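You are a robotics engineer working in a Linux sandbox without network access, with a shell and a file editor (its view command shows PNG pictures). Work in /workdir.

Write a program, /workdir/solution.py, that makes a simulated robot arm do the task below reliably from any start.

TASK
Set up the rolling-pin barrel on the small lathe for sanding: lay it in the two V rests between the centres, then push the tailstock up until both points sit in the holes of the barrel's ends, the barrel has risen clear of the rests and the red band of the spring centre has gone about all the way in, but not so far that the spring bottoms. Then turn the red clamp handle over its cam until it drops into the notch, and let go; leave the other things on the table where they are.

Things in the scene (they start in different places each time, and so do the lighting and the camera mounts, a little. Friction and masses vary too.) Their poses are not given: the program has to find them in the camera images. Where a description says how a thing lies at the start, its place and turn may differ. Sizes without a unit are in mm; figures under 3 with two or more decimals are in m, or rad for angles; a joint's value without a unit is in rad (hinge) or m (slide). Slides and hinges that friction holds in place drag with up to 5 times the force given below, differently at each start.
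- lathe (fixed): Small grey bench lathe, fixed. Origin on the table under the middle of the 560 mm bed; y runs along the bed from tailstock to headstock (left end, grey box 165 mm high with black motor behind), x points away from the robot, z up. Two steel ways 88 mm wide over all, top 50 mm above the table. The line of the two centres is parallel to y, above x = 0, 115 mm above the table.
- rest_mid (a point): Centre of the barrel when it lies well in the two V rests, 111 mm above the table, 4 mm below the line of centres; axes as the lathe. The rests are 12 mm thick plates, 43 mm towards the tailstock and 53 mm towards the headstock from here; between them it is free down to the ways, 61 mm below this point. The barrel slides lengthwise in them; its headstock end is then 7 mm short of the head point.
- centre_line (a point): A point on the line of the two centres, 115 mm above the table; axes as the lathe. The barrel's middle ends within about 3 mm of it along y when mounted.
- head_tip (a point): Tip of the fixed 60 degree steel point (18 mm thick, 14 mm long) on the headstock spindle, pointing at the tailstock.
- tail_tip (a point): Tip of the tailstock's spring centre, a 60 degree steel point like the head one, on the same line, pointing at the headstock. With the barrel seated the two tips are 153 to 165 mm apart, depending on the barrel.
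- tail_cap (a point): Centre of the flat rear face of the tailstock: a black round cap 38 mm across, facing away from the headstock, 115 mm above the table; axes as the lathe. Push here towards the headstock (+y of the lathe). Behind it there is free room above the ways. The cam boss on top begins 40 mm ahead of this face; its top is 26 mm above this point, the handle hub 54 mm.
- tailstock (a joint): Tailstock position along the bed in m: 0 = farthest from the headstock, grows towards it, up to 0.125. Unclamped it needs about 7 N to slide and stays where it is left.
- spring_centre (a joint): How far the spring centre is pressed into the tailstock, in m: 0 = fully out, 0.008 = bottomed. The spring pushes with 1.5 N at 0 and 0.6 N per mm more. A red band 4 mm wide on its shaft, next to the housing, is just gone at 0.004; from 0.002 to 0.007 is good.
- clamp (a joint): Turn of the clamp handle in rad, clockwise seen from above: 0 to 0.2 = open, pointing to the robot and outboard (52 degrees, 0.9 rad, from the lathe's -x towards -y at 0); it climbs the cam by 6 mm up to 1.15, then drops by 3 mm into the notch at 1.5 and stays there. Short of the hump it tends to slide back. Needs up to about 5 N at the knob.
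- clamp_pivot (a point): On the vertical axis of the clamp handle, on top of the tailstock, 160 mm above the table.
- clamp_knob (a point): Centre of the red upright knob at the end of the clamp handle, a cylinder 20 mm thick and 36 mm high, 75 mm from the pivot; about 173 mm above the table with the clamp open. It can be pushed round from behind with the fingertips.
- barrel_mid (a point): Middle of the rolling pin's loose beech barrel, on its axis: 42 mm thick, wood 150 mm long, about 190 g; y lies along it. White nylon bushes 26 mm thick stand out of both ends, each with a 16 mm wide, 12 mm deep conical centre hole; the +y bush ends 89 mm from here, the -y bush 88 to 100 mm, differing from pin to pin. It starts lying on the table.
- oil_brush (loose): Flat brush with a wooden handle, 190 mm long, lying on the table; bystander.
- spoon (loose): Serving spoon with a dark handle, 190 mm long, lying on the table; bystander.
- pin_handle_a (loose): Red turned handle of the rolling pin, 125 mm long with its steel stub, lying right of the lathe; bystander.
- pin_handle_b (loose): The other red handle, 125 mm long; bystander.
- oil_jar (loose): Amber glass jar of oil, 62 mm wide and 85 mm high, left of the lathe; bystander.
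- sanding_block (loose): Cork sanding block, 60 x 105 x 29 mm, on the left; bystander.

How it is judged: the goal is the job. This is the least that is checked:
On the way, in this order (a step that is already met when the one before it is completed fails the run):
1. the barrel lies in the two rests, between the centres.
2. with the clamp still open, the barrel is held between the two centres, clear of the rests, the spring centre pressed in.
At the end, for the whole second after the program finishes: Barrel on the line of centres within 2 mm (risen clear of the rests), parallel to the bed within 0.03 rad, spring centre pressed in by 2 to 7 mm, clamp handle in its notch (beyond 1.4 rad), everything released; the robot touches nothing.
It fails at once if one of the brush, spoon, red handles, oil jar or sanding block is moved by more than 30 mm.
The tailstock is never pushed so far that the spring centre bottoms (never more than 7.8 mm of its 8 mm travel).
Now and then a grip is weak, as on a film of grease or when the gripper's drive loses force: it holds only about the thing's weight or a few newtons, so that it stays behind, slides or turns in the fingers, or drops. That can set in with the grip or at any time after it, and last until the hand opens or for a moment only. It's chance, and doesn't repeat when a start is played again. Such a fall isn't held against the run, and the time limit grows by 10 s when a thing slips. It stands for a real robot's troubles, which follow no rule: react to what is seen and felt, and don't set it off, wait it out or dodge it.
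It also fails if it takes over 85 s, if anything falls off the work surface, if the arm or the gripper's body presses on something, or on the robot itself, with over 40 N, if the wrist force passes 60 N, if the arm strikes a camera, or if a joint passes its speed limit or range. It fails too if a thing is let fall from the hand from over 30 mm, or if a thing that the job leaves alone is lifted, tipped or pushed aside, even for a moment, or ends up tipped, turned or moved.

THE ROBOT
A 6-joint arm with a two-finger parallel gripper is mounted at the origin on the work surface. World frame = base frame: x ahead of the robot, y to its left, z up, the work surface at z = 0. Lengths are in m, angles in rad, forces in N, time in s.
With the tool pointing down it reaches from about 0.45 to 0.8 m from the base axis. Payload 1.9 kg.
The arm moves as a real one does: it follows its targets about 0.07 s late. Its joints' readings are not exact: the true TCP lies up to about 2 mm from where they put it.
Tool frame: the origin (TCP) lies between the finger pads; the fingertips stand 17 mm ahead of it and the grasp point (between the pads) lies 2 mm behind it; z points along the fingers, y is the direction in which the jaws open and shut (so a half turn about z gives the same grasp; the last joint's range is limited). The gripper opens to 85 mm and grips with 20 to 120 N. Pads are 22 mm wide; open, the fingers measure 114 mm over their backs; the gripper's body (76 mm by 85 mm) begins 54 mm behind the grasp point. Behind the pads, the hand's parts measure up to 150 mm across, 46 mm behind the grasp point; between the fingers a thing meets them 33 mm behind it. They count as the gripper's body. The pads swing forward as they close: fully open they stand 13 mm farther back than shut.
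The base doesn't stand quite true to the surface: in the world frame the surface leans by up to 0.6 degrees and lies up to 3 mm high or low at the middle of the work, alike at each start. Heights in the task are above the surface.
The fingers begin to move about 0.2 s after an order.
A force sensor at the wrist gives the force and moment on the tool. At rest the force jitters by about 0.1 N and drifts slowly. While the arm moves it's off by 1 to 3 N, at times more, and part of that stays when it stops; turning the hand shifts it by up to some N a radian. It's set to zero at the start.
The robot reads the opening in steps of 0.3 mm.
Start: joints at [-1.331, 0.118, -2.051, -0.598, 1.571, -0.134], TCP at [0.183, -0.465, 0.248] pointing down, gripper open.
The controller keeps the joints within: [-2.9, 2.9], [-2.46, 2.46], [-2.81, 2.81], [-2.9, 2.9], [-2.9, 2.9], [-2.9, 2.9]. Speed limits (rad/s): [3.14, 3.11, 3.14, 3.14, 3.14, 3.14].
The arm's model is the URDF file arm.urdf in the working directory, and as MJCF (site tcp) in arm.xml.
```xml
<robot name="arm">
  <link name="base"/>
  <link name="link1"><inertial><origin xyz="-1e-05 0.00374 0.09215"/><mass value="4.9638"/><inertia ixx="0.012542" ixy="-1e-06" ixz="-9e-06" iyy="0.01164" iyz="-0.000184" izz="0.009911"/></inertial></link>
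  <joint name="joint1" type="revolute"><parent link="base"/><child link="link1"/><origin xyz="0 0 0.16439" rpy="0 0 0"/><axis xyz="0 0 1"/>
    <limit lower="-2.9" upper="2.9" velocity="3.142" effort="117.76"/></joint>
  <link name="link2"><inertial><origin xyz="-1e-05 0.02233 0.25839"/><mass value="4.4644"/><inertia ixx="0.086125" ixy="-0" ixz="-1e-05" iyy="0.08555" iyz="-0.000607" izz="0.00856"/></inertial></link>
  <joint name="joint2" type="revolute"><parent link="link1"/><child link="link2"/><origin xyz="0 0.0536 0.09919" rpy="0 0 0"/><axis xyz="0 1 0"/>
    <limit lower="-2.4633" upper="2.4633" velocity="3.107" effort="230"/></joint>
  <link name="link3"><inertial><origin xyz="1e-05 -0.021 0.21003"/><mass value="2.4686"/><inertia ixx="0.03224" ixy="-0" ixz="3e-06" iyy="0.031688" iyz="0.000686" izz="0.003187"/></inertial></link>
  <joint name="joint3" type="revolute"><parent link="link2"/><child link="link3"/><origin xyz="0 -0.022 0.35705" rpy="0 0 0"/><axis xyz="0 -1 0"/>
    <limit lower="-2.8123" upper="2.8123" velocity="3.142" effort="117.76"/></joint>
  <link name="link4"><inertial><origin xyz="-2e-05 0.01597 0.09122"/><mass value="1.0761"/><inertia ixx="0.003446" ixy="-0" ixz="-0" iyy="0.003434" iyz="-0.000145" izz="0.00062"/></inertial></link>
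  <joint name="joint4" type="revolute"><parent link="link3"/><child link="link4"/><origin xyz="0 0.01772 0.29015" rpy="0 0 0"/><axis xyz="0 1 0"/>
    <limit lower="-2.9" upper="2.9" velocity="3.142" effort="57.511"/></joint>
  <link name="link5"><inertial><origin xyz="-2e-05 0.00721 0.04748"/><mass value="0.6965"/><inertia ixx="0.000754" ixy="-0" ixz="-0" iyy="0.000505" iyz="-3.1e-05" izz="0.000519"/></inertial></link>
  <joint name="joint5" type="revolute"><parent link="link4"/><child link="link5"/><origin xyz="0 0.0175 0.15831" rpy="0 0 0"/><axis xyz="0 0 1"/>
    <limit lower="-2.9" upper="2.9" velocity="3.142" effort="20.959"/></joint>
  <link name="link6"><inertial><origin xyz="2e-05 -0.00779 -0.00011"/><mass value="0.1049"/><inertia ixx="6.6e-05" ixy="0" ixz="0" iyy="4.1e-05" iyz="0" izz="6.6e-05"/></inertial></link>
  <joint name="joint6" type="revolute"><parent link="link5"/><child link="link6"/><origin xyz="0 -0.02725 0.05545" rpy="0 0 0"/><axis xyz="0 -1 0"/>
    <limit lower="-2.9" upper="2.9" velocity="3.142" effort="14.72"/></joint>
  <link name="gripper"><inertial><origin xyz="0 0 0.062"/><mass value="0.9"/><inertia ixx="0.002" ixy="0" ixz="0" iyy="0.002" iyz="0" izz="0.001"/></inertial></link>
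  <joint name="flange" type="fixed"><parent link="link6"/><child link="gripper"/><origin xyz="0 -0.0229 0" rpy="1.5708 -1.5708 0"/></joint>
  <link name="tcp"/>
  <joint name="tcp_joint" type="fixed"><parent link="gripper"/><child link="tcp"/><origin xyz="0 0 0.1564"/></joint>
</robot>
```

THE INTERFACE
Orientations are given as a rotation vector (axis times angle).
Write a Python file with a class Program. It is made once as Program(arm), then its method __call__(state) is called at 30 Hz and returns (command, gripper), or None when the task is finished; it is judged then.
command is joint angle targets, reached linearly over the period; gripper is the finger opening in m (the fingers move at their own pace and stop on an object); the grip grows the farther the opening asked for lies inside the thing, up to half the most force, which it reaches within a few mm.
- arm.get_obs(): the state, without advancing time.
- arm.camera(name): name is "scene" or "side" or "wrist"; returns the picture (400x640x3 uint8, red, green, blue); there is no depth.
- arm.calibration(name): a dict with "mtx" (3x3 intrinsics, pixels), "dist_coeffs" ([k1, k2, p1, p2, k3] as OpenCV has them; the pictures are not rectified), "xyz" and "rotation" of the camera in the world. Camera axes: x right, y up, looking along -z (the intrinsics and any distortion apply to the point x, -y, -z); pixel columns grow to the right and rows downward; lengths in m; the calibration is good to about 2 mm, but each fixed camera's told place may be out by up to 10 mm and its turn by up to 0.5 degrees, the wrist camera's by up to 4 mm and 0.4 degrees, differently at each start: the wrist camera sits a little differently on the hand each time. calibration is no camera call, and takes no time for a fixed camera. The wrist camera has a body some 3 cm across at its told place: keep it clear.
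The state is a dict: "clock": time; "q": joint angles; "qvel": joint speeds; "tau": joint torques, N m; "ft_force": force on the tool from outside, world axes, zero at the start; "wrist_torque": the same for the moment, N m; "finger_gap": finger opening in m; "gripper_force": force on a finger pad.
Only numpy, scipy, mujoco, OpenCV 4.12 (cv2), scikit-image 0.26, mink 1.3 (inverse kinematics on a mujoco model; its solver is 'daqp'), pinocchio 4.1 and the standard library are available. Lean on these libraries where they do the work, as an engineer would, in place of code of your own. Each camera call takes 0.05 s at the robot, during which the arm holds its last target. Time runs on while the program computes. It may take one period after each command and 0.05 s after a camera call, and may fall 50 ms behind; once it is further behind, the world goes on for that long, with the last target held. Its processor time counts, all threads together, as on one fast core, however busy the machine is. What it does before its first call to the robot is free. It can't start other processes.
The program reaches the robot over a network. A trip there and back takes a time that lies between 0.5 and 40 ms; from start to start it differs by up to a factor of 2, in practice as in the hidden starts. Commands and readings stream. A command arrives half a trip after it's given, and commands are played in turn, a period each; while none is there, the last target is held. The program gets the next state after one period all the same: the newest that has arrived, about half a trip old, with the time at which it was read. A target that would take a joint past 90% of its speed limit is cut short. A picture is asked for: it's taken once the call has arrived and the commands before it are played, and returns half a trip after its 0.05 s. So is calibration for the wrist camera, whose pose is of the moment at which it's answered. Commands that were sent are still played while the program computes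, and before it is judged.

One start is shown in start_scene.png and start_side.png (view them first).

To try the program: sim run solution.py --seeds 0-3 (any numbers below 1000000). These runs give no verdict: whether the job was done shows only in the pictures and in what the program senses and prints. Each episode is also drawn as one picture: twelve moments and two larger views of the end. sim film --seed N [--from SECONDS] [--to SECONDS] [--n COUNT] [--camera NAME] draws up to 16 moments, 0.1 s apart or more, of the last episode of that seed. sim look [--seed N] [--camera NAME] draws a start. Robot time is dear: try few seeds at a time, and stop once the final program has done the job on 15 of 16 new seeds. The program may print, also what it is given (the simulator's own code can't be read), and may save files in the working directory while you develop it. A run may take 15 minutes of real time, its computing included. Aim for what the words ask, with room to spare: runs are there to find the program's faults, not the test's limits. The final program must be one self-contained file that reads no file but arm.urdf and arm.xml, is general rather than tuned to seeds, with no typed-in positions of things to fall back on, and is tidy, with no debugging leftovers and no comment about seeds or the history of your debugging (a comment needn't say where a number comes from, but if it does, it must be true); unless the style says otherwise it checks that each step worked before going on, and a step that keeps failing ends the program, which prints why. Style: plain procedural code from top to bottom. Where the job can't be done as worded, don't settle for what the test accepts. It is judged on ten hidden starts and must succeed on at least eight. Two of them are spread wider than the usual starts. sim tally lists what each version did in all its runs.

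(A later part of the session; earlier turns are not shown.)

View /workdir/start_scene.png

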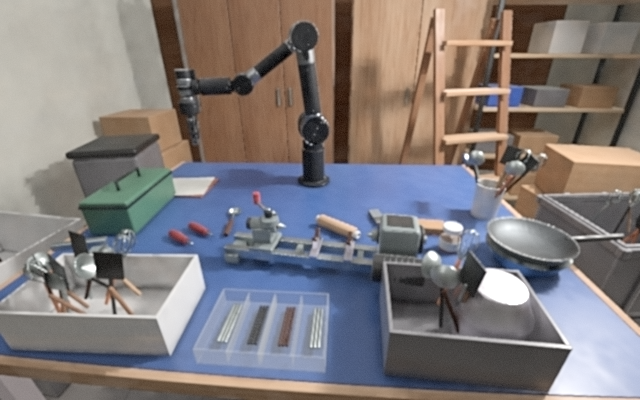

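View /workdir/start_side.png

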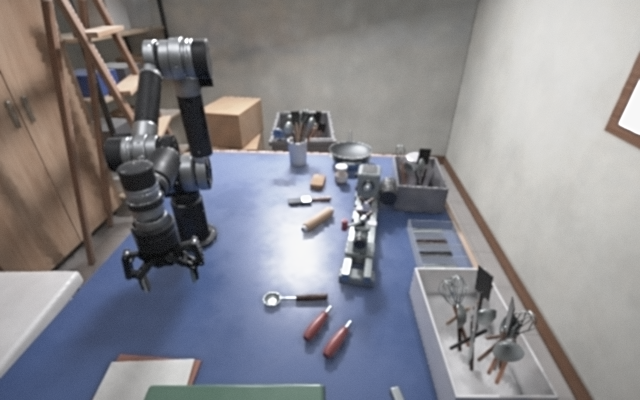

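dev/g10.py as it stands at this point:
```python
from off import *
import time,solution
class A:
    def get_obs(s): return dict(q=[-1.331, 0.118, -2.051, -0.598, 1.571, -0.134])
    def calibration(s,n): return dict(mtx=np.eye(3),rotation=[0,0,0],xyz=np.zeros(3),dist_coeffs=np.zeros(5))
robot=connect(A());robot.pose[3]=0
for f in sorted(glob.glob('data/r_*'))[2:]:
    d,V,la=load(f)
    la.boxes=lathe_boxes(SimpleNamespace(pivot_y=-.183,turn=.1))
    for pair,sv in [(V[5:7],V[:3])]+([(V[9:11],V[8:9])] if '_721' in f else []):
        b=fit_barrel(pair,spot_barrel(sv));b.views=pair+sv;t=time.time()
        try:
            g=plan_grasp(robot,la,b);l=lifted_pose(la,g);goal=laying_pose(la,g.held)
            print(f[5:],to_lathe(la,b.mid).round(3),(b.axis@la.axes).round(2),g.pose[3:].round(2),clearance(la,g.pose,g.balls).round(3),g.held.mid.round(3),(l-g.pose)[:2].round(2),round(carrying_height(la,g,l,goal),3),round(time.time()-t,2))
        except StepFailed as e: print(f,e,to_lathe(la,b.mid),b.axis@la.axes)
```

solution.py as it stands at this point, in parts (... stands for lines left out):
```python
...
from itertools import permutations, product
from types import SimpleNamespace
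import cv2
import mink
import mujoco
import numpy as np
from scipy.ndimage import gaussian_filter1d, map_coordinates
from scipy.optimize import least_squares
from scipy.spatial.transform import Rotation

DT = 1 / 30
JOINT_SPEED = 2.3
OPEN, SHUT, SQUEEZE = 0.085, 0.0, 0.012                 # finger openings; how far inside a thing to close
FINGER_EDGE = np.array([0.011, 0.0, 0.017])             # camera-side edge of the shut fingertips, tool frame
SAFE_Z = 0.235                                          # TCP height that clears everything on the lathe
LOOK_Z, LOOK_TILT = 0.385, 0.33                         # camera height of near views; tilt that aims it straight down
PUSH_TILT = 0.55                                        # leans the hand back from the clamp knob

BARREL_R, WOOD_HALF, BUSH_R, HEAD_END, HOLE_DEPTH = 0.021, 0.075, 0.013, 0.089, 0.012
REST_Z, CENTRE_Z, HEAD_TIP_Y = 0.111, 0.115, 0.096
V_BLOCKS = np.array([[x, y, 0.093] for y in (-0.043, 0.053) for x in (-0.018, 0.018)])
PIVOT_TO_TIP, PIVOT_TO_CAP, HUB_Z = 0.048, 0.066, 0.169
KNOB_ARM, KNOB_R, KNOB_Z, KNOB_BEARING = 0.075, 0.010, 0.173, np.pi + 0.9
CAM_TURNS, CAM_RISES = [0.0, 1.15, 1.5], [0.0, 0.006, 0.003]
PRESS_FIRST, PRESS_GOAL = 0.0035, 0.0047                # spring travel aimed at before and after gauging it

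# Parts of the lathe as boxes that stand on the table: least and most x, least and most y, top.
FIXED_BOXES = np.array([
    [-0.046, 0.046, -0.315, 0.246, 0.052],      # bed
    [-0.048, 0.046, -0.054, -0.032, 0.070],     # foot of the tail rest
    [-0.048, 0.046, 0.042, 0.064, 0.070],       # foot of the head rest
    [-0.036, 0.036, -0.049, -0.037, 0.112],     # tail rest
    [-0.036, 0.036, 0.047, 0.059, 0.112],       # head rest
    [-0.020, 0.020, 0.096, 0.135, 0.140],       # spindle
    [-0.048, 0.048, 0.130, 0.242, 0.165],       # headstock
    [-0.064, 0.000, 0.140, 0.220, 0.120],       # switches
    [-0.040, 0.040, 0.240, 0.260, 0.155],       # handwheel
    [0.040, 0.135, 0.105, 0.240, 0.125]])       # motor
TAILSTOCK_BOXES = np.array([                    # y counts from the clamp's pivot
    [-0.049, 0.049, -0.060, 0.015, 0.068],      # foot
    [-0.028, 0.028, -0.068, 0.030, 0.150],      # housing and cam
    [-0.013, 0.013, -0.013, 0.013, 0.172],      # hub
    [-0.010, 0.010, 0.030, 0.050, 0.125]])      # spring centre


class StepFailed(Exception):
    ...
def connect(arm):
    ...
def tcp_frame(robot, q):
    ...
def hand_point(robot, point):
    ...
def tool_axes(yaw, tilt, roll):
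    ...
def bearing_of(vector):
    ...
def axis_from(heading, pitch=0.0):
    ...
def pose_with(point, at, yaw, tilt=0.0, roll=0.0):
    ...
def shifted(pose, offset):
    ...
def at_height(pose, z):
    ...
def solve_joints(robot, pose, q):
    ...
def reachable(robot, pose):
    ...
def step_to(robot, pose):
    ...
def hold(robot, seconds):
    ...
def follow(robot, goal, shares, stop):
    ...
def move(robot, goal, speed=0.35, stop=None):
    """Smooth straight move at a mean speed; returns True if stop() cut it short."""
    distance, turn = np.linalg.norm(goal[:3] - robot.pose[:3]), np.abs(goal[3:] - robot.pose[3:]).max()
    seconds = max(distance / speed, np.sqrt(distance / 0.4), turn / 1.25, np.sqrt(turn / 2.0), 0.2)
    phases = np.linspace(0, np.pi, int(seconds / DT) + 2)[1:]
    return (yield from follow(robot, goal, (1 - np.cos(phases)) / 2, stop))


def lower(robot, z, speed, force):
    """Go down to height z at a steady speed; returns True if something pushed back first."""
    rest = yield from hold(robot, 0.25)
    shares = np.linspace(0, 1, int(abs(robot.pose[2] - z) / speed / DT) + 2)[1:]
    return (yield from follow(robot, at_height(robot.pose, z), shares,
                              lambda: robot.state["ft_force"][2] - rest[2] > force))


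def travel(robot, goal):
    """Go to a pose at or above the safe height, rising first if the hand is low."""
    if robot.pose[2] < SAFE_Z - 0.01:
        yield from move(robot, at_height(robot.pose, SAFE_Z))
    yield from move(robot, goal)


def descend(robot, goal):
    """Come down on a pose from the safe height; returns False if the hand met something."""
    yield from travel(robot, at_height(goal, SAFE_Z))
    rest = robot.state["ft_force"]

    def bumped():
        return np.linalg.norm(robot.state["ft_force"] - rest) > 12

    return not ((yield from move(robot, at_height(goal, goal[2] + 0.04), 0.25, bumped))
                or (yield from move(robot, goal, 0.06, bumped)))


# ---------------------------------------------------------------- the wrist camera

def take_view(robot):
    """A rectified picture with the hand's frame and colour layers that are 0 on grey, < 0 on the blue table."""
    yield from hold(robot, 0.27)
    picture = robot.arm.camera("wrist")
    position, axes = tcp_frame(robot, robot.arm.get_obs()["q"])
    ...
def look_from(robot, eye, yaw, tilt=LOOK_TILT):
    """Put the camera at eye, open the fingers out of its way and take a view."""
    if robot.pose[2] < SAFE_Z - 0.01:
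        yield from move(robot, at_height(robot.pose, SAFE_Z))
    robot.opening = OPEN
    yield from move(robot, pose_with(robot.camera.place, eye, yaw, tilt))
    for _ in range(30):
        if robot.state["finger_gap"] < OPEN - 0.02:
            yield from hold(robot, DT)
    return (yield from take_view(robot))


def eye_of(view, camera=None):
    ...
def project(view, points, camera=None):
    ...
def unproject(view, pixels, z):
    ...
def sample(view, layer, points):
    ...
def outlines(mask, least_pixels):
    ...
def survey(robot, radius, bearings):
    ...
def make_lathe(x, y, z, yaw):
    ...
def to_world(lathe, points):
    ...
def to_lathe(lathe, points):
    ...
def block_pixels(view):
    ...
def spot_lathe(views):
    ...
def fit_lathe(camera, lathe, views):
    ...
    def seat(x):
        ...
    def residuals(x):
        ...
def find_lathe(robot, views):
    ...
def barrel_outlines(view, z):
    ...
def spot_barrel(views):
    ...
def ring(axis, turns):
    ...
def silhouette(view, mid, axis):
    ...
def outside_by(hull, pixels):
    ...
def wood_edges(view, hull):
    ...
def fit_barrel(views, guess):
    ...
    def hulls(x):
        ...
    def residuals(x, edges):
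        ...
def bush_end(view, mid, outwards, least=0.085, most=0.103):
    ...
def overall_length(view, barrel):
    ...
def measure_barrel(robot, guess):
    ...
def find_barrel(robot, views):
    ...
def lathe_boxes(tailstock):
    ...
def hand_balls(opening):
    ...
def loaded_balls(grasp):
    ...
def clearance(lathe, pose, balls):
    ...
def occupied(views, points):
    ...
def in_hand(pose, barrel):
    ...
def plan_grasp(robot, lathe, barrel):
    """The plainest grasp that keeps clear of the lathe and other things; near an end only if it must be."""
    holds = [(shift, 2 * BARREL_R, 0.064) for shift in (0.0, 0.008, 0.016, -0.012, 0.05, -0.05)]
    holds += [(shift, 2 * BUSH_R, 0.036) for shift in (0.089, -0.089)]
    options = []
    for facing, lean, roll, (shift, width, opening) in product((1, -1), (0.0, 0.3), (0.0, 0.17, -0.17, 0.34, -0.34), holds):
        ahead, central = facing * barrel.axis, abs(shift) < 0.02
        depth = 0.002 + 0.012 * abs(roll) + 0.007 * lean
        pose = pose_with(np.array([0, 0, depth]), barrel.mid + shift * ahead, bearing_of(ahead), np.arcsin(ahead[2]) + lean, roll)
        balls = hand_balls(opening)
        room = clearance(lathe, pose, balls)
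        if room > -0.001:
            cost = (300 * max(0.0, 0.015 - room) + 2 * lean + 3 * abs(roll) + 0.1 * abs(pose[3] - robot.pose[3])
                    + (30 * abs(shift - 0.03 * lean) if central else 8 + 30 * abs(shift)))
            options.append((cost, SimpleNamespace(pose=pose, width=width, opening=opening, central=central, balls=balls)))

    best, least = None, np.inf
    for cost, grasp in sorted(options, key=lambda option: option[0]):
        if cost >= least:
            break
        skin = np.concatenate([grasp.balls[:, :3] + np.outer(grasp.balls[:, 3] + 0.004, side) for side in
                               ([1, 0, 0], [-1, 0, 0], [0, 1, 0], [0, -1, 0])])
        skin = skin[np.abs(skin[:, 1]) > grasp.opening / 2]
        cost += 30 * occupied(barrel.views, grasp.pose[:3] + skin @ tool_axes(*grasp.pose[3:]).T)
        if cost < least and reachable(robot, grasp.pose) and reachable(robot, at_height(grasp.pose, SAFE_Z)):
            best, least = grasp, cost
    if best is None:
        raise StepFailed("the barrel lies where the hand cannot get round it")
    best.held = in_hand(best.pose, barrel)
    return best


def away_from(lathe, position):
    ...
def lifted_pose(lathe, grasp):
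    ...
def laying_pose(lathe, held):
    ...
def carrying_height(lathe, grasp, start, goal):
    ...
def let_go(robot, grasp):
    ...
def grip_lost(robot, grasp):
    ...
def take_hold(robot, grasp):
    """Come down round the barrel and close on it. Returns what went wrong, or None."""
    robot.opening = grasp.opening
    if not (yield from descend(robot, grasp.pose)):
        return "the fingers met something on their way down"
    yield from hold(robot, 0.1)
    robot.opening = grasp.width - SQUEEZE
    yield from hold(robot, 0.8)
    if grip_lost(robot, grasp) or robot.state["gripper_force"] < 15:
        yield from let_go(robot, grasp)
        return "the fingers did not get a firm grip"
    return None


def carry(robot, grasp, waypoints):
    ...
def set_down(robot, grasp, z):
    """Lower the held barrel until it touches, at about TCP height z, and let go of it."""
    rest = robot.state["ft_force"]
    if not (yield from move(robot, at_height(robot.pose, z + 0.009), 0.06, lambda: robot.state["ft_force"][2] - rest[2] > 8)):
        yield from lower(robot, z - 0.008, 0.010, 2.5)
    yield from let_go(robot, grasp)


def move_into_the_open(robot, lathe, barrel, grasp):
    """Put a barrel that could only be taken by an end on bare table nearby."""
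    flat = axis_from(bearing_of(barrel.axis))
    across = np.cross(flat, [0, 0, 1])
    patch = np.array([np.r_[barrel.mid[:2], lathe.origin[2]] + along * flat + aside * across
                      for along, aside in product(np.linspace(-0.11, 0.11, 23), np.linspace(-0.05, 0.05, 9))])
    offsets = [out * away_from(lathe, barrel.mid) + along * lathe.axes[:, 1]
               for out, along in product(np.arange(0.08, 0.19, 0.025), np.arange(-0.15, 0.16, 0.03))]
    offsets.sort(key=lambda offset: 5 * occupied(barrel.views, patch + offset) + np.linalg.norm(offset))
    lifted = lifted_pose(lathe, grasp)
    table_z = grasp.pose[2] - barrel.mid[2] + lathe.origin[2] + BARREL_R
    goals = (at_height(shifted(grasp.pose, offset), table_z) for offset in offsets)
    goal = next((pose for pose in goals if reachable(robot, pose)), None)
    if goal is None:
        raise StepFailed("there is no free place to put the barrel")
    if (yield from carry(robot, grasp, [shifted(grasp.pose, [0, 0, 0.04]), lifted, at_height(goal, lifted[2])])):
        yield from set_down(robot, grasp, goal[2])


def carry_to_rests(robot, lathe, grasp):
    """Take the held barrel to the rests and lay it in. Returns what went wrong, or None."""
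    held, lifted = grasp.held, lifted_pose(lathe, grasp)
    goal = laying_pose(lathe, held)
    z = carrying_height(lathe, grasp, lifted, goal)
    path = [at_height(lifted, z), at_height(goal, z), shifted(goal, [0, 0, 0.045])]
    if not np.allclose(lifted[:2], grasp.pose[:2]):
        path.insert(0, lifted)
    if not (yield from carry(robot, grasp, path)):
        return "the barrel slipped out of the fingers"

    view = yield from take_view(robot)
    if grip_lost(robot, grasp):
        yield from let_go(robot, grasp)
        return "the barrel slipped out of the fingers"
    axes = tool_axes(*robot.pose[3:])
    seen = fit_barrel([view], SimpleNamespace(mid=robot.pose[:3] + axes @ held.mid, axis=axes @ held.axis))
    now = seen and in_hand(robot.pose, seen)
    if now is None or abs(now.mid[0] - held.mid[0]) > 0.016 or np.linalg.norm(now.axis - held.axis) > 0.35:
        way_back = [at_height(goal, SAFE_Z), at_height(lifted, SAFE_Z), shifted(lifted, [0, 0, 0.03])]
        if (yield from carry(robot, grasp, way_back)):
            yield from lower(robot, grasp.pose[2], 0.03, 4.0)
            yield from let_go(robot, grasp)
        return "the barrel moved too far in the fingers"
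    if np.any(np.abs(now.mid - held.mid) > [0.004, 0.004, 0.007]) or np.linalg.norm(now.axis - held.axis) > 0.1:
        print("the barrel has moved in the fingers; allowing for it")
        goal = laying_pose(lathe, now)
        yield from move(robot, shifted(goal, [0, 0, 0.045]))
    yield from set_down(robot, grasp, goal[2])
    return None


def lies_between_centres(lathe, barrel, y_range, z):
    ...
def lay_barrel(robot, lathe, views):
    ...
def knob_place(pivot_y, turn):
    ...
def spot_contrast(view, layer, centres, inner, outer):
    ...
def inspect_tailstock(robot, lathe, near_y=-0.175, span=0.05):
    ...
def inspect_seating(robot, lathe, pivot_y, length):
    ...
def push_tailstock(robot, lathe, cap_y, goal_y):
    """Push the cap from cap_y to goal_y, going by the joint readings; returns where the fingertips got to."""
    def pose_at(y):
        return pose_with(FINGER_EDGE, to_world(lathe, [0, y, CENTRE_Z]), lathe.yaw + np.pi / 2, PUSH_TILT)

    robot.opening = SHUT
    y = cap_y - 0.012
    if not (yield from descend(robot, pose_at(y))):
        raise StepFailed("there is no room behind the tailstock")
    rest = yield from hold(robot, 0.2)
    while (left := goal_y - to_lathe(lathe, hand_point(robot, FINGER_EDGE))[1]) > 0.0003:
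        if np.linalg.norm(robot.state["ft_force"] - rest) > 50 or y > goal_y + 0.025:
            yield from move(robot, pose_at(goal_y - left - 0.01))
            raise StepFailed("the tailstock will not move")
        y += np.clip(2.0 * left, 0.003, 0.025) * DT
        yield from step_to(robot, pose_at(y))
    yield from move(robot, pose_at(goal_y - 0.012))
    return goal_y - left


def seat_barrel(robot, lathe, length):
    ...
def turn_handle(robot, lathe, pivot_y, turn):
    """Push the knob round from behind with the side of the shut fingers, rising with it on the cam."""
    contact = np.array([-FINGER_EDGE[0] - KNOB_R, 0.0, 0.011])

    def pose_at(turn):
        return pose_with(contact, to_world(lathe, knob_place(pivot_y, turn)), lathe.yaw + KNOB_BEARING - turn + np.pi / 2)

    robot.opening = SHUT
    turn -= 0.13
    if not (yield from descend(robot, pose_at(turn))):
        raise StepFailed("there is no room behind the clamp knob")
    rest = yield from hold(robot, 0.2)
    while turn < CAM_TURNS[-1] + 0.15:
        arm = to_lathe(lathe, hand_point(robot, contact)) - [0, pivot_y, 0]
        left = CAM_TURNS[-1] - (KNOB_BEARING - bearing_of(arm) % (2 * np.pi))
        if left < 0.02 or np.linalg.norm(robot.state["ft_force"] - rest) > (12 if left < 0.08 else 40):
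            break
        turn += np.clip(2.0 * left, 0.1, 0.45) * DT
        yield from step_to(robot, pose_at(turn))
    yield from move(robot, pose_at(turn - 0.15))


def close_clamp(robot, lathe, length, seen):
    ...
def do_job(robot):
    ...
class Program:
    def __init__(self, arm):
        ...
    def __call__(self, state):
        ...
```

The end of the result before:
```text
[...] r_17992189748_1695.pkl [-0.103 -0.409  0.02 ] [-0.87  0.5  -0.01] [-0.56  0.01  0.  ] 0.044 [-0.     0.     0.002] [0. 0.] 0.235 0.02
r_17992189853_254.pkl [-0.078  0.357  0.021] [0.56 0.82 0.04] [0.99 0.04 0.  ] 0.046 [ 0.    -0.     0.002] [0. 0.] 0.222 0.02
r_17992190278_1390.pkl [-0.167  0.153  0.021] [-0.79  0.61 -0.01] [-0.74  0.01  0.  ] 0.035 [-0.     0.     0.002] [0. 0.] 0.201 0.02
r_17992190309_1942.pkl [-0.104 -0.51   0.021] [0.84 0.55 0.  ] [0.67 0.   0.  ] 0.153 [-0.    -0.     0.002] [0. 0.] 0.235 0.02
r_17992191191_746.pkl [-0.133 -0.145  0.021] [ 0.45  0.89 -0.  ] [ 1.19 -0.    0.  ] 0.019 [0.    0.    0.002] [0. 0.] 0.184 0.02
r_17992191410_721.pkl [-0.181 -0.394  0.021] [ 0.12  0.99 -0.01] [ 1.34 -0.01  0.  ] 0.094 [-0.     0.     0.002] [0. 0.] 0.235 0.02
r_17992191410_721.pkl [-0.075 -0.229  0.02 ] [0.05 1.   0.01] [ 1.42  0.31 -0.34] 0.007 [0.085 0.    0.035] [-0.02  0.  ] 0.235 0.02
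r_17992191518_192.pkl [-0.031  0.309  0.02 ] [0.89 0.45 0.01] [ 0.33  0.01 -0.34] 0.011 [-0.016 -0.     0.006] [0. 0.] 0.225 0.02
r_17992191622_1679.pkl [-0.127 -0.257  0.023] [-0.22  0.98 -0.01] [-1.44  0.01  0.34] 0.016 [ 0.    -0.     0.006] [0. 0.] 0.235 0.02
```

```bash
cd /workdir; i=1; for d in 2.0 2.5 3.3; do i=$((i+1)); (cat solution.py dev/rec.py dev/drop.py; echo "DELAY=$d") > dev/d$i.py; sim run dev/d$i.py --seeds $((8+i)) ; done
```

```text
seed 10: stopped at 23.24 s: the force at the wrist passed 60 N (23.24 s, 0.25 s of it while the program computed)
  peaks (forces smoothed over 0.04 s; joint_speed as a share of its limit): {'wrist_N': 65.0, 'joint_speed': 0.72}
  printed:
    7.3   lathe fit [ 2.2  0.9 -0.4  0.   7.6 -5.6] 20 0.32 1.6
    7.3 rests at [0.644 0.072 0.   ], lathe turned -0.104 rad
    10.9   grasp [-0.181 -0.394  0.022] [ 0.12  0.99 -0.02] [-1.8   0.02  0.  ] room 0.102 held [-0.     0.     0.002] [0.1787 0.179 ]
    15.5   LOOSEN at [-0.158 -0.344  0.235]
    16.9 the barrel slipped out of the fingers
    20.5   grasp [-0.075 -0.218  0.021] [ 0.03  1.   -0.  ] [ 1.44  0.3  -0.34] room 0.005 held [ 0.085 -0.     0.034] [0.1787 0.1787]
    23.2 the fingers met something on their way down
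seed 10 drawn, picture: /workdir/pics/film_20_10.png
1 run
seed 11: ran (60.4 s, 0.36 s of it while the program computed)
  peaks (forces smoothed over 0.04 s; joint_speed as a share of its limit): {'wrist_N': 21.67, 'joint_speed': 0.71}
  printed:
    7.4   lathe fit [ 3.7 -1.1  1.1 -1.9 -1.7 -9. ] 20 0.32 0.9
    7.4 rests at [ 0.525 -0.019  0.   ], lathe turned -0.141 rad
    11.5   grasp [-0.031  0.309  0.02 ] [0.89 0.45 0.01] [ 0.33  0.01 -0.34] room 0.011 held [-0.016 -0.     0.006] [0.1852 0.1847]
    16.3   LOOSEN at [-0.002  0.05   0.225]
    18.0 the barrel slipped out of the fingers
    21.6   grasp [ 0.001 -0.018  0.111] [ 0.    1.   -0.01] [-1.71  0.01  0.  ] room 0.019 held [ 0.012 -0.     0.002] [0.185  0.1852]
    26.5   in hand [ 0.0129 -0.0001  0.0032] [-1.   -0.   -0.02]
    31.2   lies (array([ 0.0007, -0.0001,  0.1093]), array([0.   , 1.   , 0.007]))
    31.2 the barrel lies in the rests; it is 185.2 mm long
    40.4   push -0.258 -0.1757 -0.176
    42.8 spring pressed in 3.0 mm, barrel -0.5 mm short of its seat, handle at 0.03 rad
    48.3   push -0.176 -0.1743 -0.1745
    50.7 spring pressed in 4.5 mm, barrel -0.5 mm short of its seat, handle at 0.03 rad
    59.0 spring pressed in 4.1 mm, barrel -0.3 mm short of its seat, handle at 1.51 rad
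    59.0 done: the barrel is mounted and the tailstock clamped
    59.0 data/r_17992194609_192.pkl
seed 11 drawn, picture: /workdir/pics/film_21_11.png
1 run
seed 12: stopped at 17.28 s: the force at the wrist passed 60 N (17.28 s, 0.19 s of it while the program computed)
  peaks (forces smoothed over 0.04 s; joint_speed as a share of its limit): {'wrist_N': 64.8, 'joint_speed': 0.7}
  printed:
    7.2   lathe fit [-1.7 -0.9  3.   0.8  5.8 -7.3] 18 0.37 2.9
    7.2 rests at [0.568 0.168 0.001], lathe turned -0.092 rad
    10.5   grasp [-0.127 -0.257  0.022] [-0.22  0.98 -0.  ] [-1.44  0.3   0.  ] room 0.015 held [0.011 0.    0.008] [0.186  0.1862]
    16.5   LOOSEN at [0.    0.013 0.16 ]
    16.7   in hand [0.0099 0.0007 0.0118] [-0.96  0.   -0.28]
seed 12 drawn, picture: /workdir/pics/film_22_12.png
1 run
```

```bash
cd /workdir; sim film --seed 10 --from 21.9 --to 23.24 --n 6 --camera wrist; sim film --seed 12 --from 16.4 --to 17.28 --n 6 --camera wrist; ls -t pics | head -3
```

```text
picture: /workdir/pics/part_1_10.png
picture: /workdir/pics/part_2_12.png
part_2_12.png
part_1_10.png
film_22_12.png
```

View /workdir/pics/part_1_10.png

View /workdir/pics/part_2_12.png

View /workdir/pics/film_20_10.png

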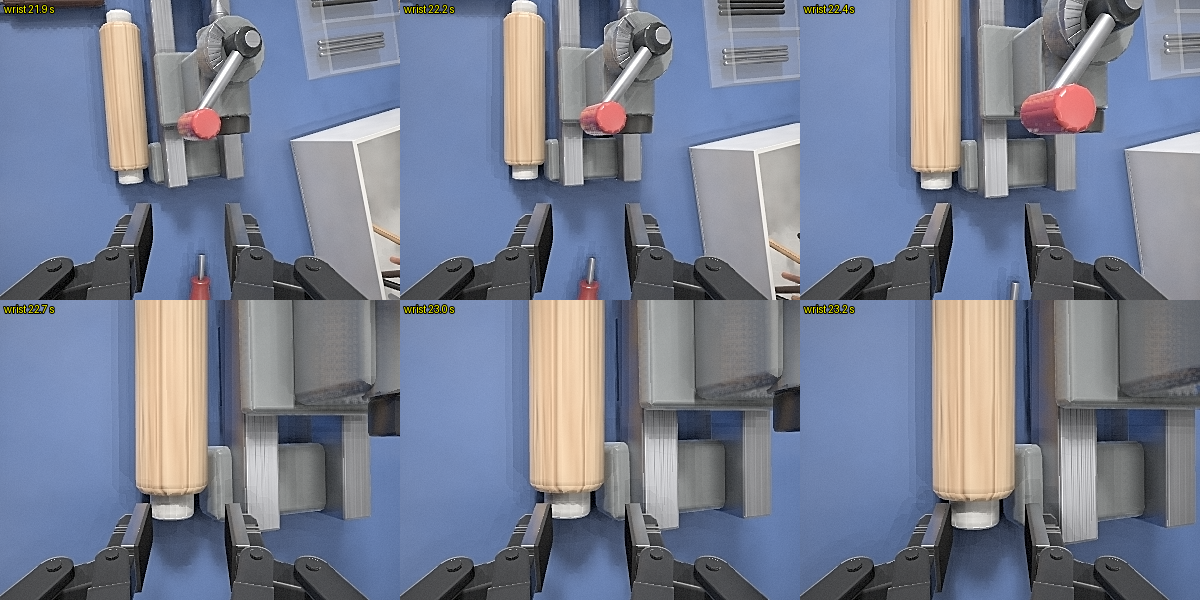

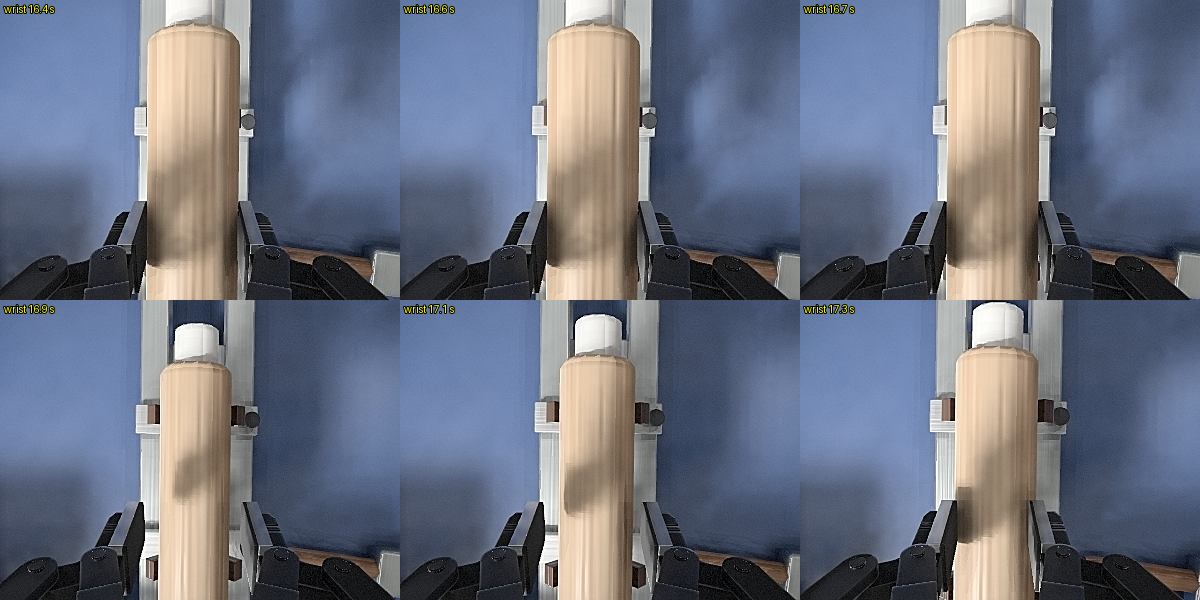

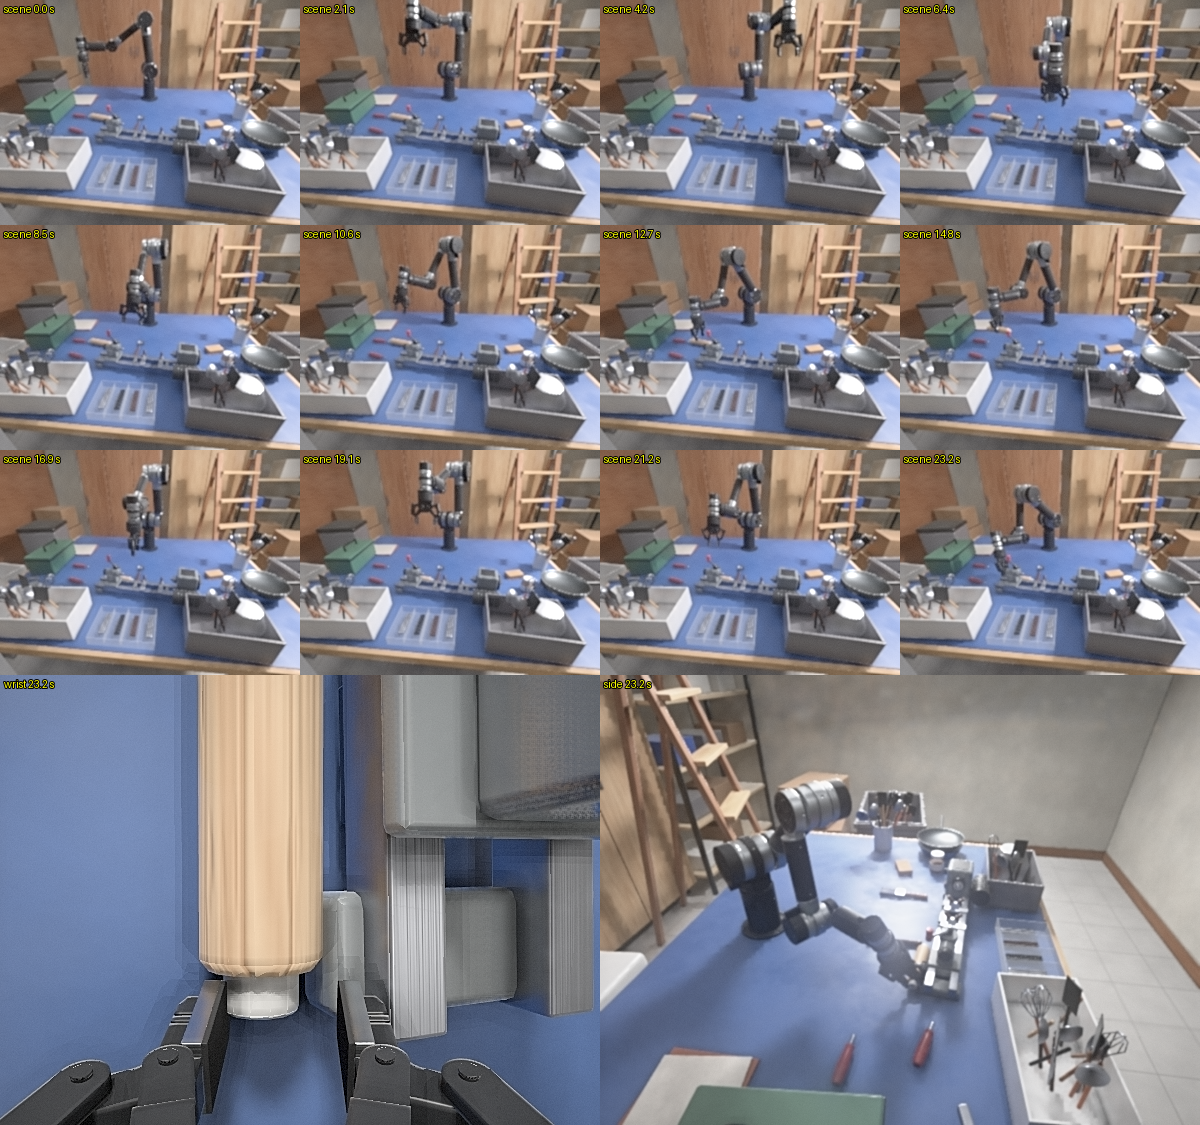

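```bash
cd /workdir; python - <<'E'
s=open('solution.py').read()
def rep(a,b):
    global s
    assert s.count(a)==1,(s.count(a),a); s=s.replace(a,b)
def between(a,b,new):
    global s
    i=s.index(a);j=s.index(b,i);s=s[:i]+new+s[j:]
rep("JOINT_SPEED = 2.3\n","JOINT_SPEED = 2.3\nFEEL_SPEED = 0.02                                       # slow enough for the stiff arm to stop on a touch\n")
rep('''    [-0.048, 0.046, -0.054,''','''    [-0.057, 0.057, -0.313, -0.262, 0.026],     # foot at the tail end
    [-0.057, 0.057, 0.193, 0.244, 0.026],       # foot at the head end
    [-0.048, 0.046, -0.054,''')
rep("# foot of the tail rest","# base of the tail rest");rep("# foot of the head rest","# base of the head rest");rep("0.068],      # foot","0.068],      # base")
between("def lower(","# ---------------------------------------------------------------- the wrist camera",'''def feel_towards(robot, goal, speed=FEEL_SPEED, force=6.0):
    """Straight move at a steady speed. On a touch it takes back the arm's lag at once and returns True."""
    rest = yield from hold(robot, 0.2)
    way = goal - robot.pose
    seconds = max(DT, np.linalg.norm(way[:3]) / speed)
    shares = np.linspace(0, 1, int(seconds / DT) + 2)[1:]
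    touched = yield from follow(robot, goal, shares, lambda: np.linalg.norm(robot.state["ft_force"] - rest) > force)
    if touched:
        yield from step_to(robot, robot.pose - way * 0.2 / seconds)
    return touched


def rise(robot):
    if robot.pose[2] < SAFE_Z - 0.01:
        yield from move(robot, at_height(robot.pose, SAFE_Z))


def backed_off(pose, distance):
    return shifted(pose, -distance * tool_axes(*pose[3:])[:, 2])


def come_down_to(robot, goal):
    """Go to a pose by way of the safe height."""
    yield from rise(robot)
    yield from move(robot, at_height(goal, SAFE_Z))
    yield from move(robot, goal, 0.2)


''')
rep('''    if robot.pose[2] < SAFE_Z - 0.01:
        yield from move(robot, at_height(robot.pose, SAFE_Z))
    robot.opening = OPEN''','''    yield from rise(robot)
    robot.opening = OPEN''')
rep("        room = clearance(lathe, pose, balls)\n","        room = min(clearance(lathe, backed_off(pose, back), balls) for back in (0.0, APPROACH))\n")
rep("PUSH_TILT = 0.55 ","APPROACH = 0.036                                        # last stretch of the way to a grasp, felt along the fingers\nPUSH_TILT = 0.55 ")
rep('''    if not (yield from descend(robot, grasp.pose)):
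        return "the fingers met something on their way down"
    yield from hold(robot, 0.1)
''','''    yield from come_down_to(robot, backed_off(grasp.pose, APPROACH))
    touched = yield from feel_towards(robot, grasp.pose)
    if touched and np.linalg.norm(robot.pose[:3] - grasp.pose[:3]) > 0.005:
        yield from move(robot, backed_off(grasp.pose, APPROACH))
        return "the fingers met something on their way down"
''')
rep('''    rest = robot.state["ft_force"]
    if not (yield from move(robot, at_height(robot.pose, z + 0.009), 0.06, lambda: robot.state["ft_force"][2] - rest[2] > 8)):
        yield from lower(robot, z - 0.008, 0.010, 2.5)
''','''    if not (yield from feel_towards(robot, at_height(robot.pose, z + 0.005))):
        yield from feel_towards(robot, at_height(robot.pose, z - 0.008), 0.01, 3.0)
''')
rep('''            yield from lower(robot, grasp.pose[2], 0.03, 4.0)
            yield from let_go(robot, grasp)
''','''            yield from set_down(robot, grasp, grasp.pose[2])
''')
rep("shifted(lifted, [0, 0, 0.03])]","lifted]")
rep("path = [at_height(lifted, z), at_height(goal, z), shifted(goal, [0, 0, 0.045])]","path = [at_height(lifted, z), at_height(goal, z), shifted(goal, [0, 0, 0.04])]")
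rep("yield from move(robot, shifted(goal, [0, 0, 0.045]))","yield from move(robot, shifted(goal, [0, 0, 0.04]))")
rep('''    if not (yield from descend(robot, pose_at(y))):
        raise StepFailed("there is no room behind the tailstock")
    rest = yield from hold(robot, 0.2)''','''    yield from come_down_to(robot, pose_at(y))
    rest = yield from hold(robot, 0.3)''')
rep('''    if not (yield from descend(robot, pose_at(turn))):
        raise StepFailed("there is no room behind the clamp knob")
''','''    yield from come_down_to(robot, pose_at(turn))
''')
rep("[shifted(grasp.pose, [0, 0, 0.04]), lifted, at_height(goal, lifted[2])]","[shifted(grasp.pose, [0, 0, 0.04]), lifted, at_height(goal, lifted[2]), shifted(goal, [0, 0, 0.035])]")
open('solution.py','w').write(s)
E
python dev/g10.py | tail -5; for x in "2.0 10" "3.3 12"; do set -- $x; (cat solution.py dev/rec.py dev/drop.py; echo "DELAY=$1") > dev/d.py; sim run dev/d.py --seeds $2 ; done
```

```text
r_17992191191_746.pkl [-0.133 -0.145  0.021] [ 0.45  0.89 -0.  ] [ 1.19 -0.    0.  ] 0.019 [0.    0.    0.002] [0. 0.] 0.184 0.03
r_17992191410_721.pkl [-0.181 -0.394  0.021] [ 0.12  0.99 -0.01] [ 1.34 -0.01  0.  ] 0.094 [-0.     0.     0.002] [0. 0.] 0.235 0.02
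data/r_17992191410_721.pkl the barrel lies where the hand cannot get round it [-0.0746 -0.2287  0.0198] [0.0467 0.9989 0.0062]
r_17992191518_192.pkl [-0.031  0.309  0.02 ] [0.89 0.45 0.01] [ 0.33  0.01 -0.34] 0.011 [-0.016 -0.     0.006] [0. 0.] 0.225 0.02
r_17992191622_1679.pkl [-0.127 -0.257  0.023] [-0.22  0.98 -0.01] [-1.44  0.01  0.34] 0.016 [ 0.    -0.     0.006] [0. 0.] 0.235 0.03
seed 10: ran (53.1 s, 0.46 s of it while the program computed)
  peaks (forces smoothed over 0.04 s; joint_speed as a share of its limit): {'wrist_N': 35.92, 'joint_speed': 0.68}
  printed:
    7.3   lathe fit [ 2.2  0.9 -0.4  0.   7.6 -5.6] 20 0.32 1.6
    7.3 rests at [0.644 0.072 0.   ], lathe turned -0.104 rad
    10.9   grasp [-0.181 -0.394  0.022] [ 0.12  0.99 -0.02] [-1.8   0.02  0.  ] room 0.102 held [-0.     0.     0.002] [0.1787 0.179 ]
    17.0   LOOSEN at [-0.158 -0.344  0.235]
    18.4 the barrel slipped out of the fingers
    21.9   grasp [-0.075 -0.218  0.021] [ 0.03  1.   -0.  ] [-1.7   0.    0.34] room -0.001 held [ 0.089 -0.     0.006] [0.1787 0.1787]
    26.2 the fingers met something on their way down
    30.4   grasp [-0.075 -0.218  0.021] [ 0.03  1.   -0.  ] [-1.7   0.    0.34] room -0.001 held [ 0.089 -0.     0.006] [0.1787 0.1785]
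    34.8 the fingers met something on their way down
    38.9   grasp [-0.075 -0.218  0.021] [0.03 1.   0.  ] [-1.7  -0.    0.34] room -0.001 held [0.089 0.    0.006] [0.1787 0.1785]
    43.3 the fingers met something on their way down
    47.4   grasp [-0.075 -0.218  0.021] [ 0.03  1.   -0.  ] [-1.7   0.    0.34] room -0.001 held [ 0.089 -0.     0.006] [0.1787 0.1787]
    51.8 the fingers met something on their way down
    51.8 stopped: the barrel could not be laid in the rests: the fingers met something on their way down
    51.8 data/r_17992195808_721.pkl
seed 10 drawn, picture: /workdir/pics/film_23_10.png
1 run
seed 12: ran (49.92 s, 0.28 s of it while the program computed)
  peaks (forces smoothed over 0.04 s; joint_speed as a share of its limit): {'wrist_N': 20.45, 'joint_speed': 0.72}
  printed:
    7.2   lathe fit [-1.7 -0.9  3.   0.8  5.8 -7.3] 18 0.37 2.9
    7.2 rests at [0.568 0.168 0.001], lathe turned -0.092 rad
    10.4   grasp [-0.127 -0.257  0.022] [-0.22  0.98 -0.  ] [-1.44  0.3   0.  ] room 0.015 held [0.011 0.    0.008] [0.186  0.1862]
    17.9   LOOSEN at [0.    0.013 0.155]
    18.1   in hand [0.0112 0.0001 0.0099] [-0.95 -0.   -0.31]
    21.9   lies (array([0.0003, 0.0037, 0.1092]), array([ 0.004,  1.   , -0.011]))
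    21.9 the barrel lies in the rests; it is 186.2 mm long
    30.9   push -0.2649 -0.1767 -0.177
    33.4 spring pressed in 3.1 mm, barrel -0.8 mm short of its seat, handle at 0.04 rad
    38.4   push -0.177 -0.1754 -0.1756
    40.8 spring pressed in 4.1 mm, barrel -0.8 mm short of its seat, handle at 0.04 rad
    48.5 spring pressed in 3.8 mm, barrel -0.8 mm short of its seat, handle at 1.49 rad
    48.5 done: the barrel is mounted and the tailstock clamped
    48.5 data/r_17992196366_1679.pkl
seed 12 drawn, picture: /workdir/pics/film_24_12.png
1 run
Traceback (most recent call last):
  File "/workdir/dev/g10.py", line 11, in <module>
    b=fit_barrel(pair,spot_barrel(sv));b.views=pair+sv;t=time.time()
                                       ^^^^^^^
AttributeError: 'NoneType' object has no attribute 'views' and no __dict__ for setting new attributes
```

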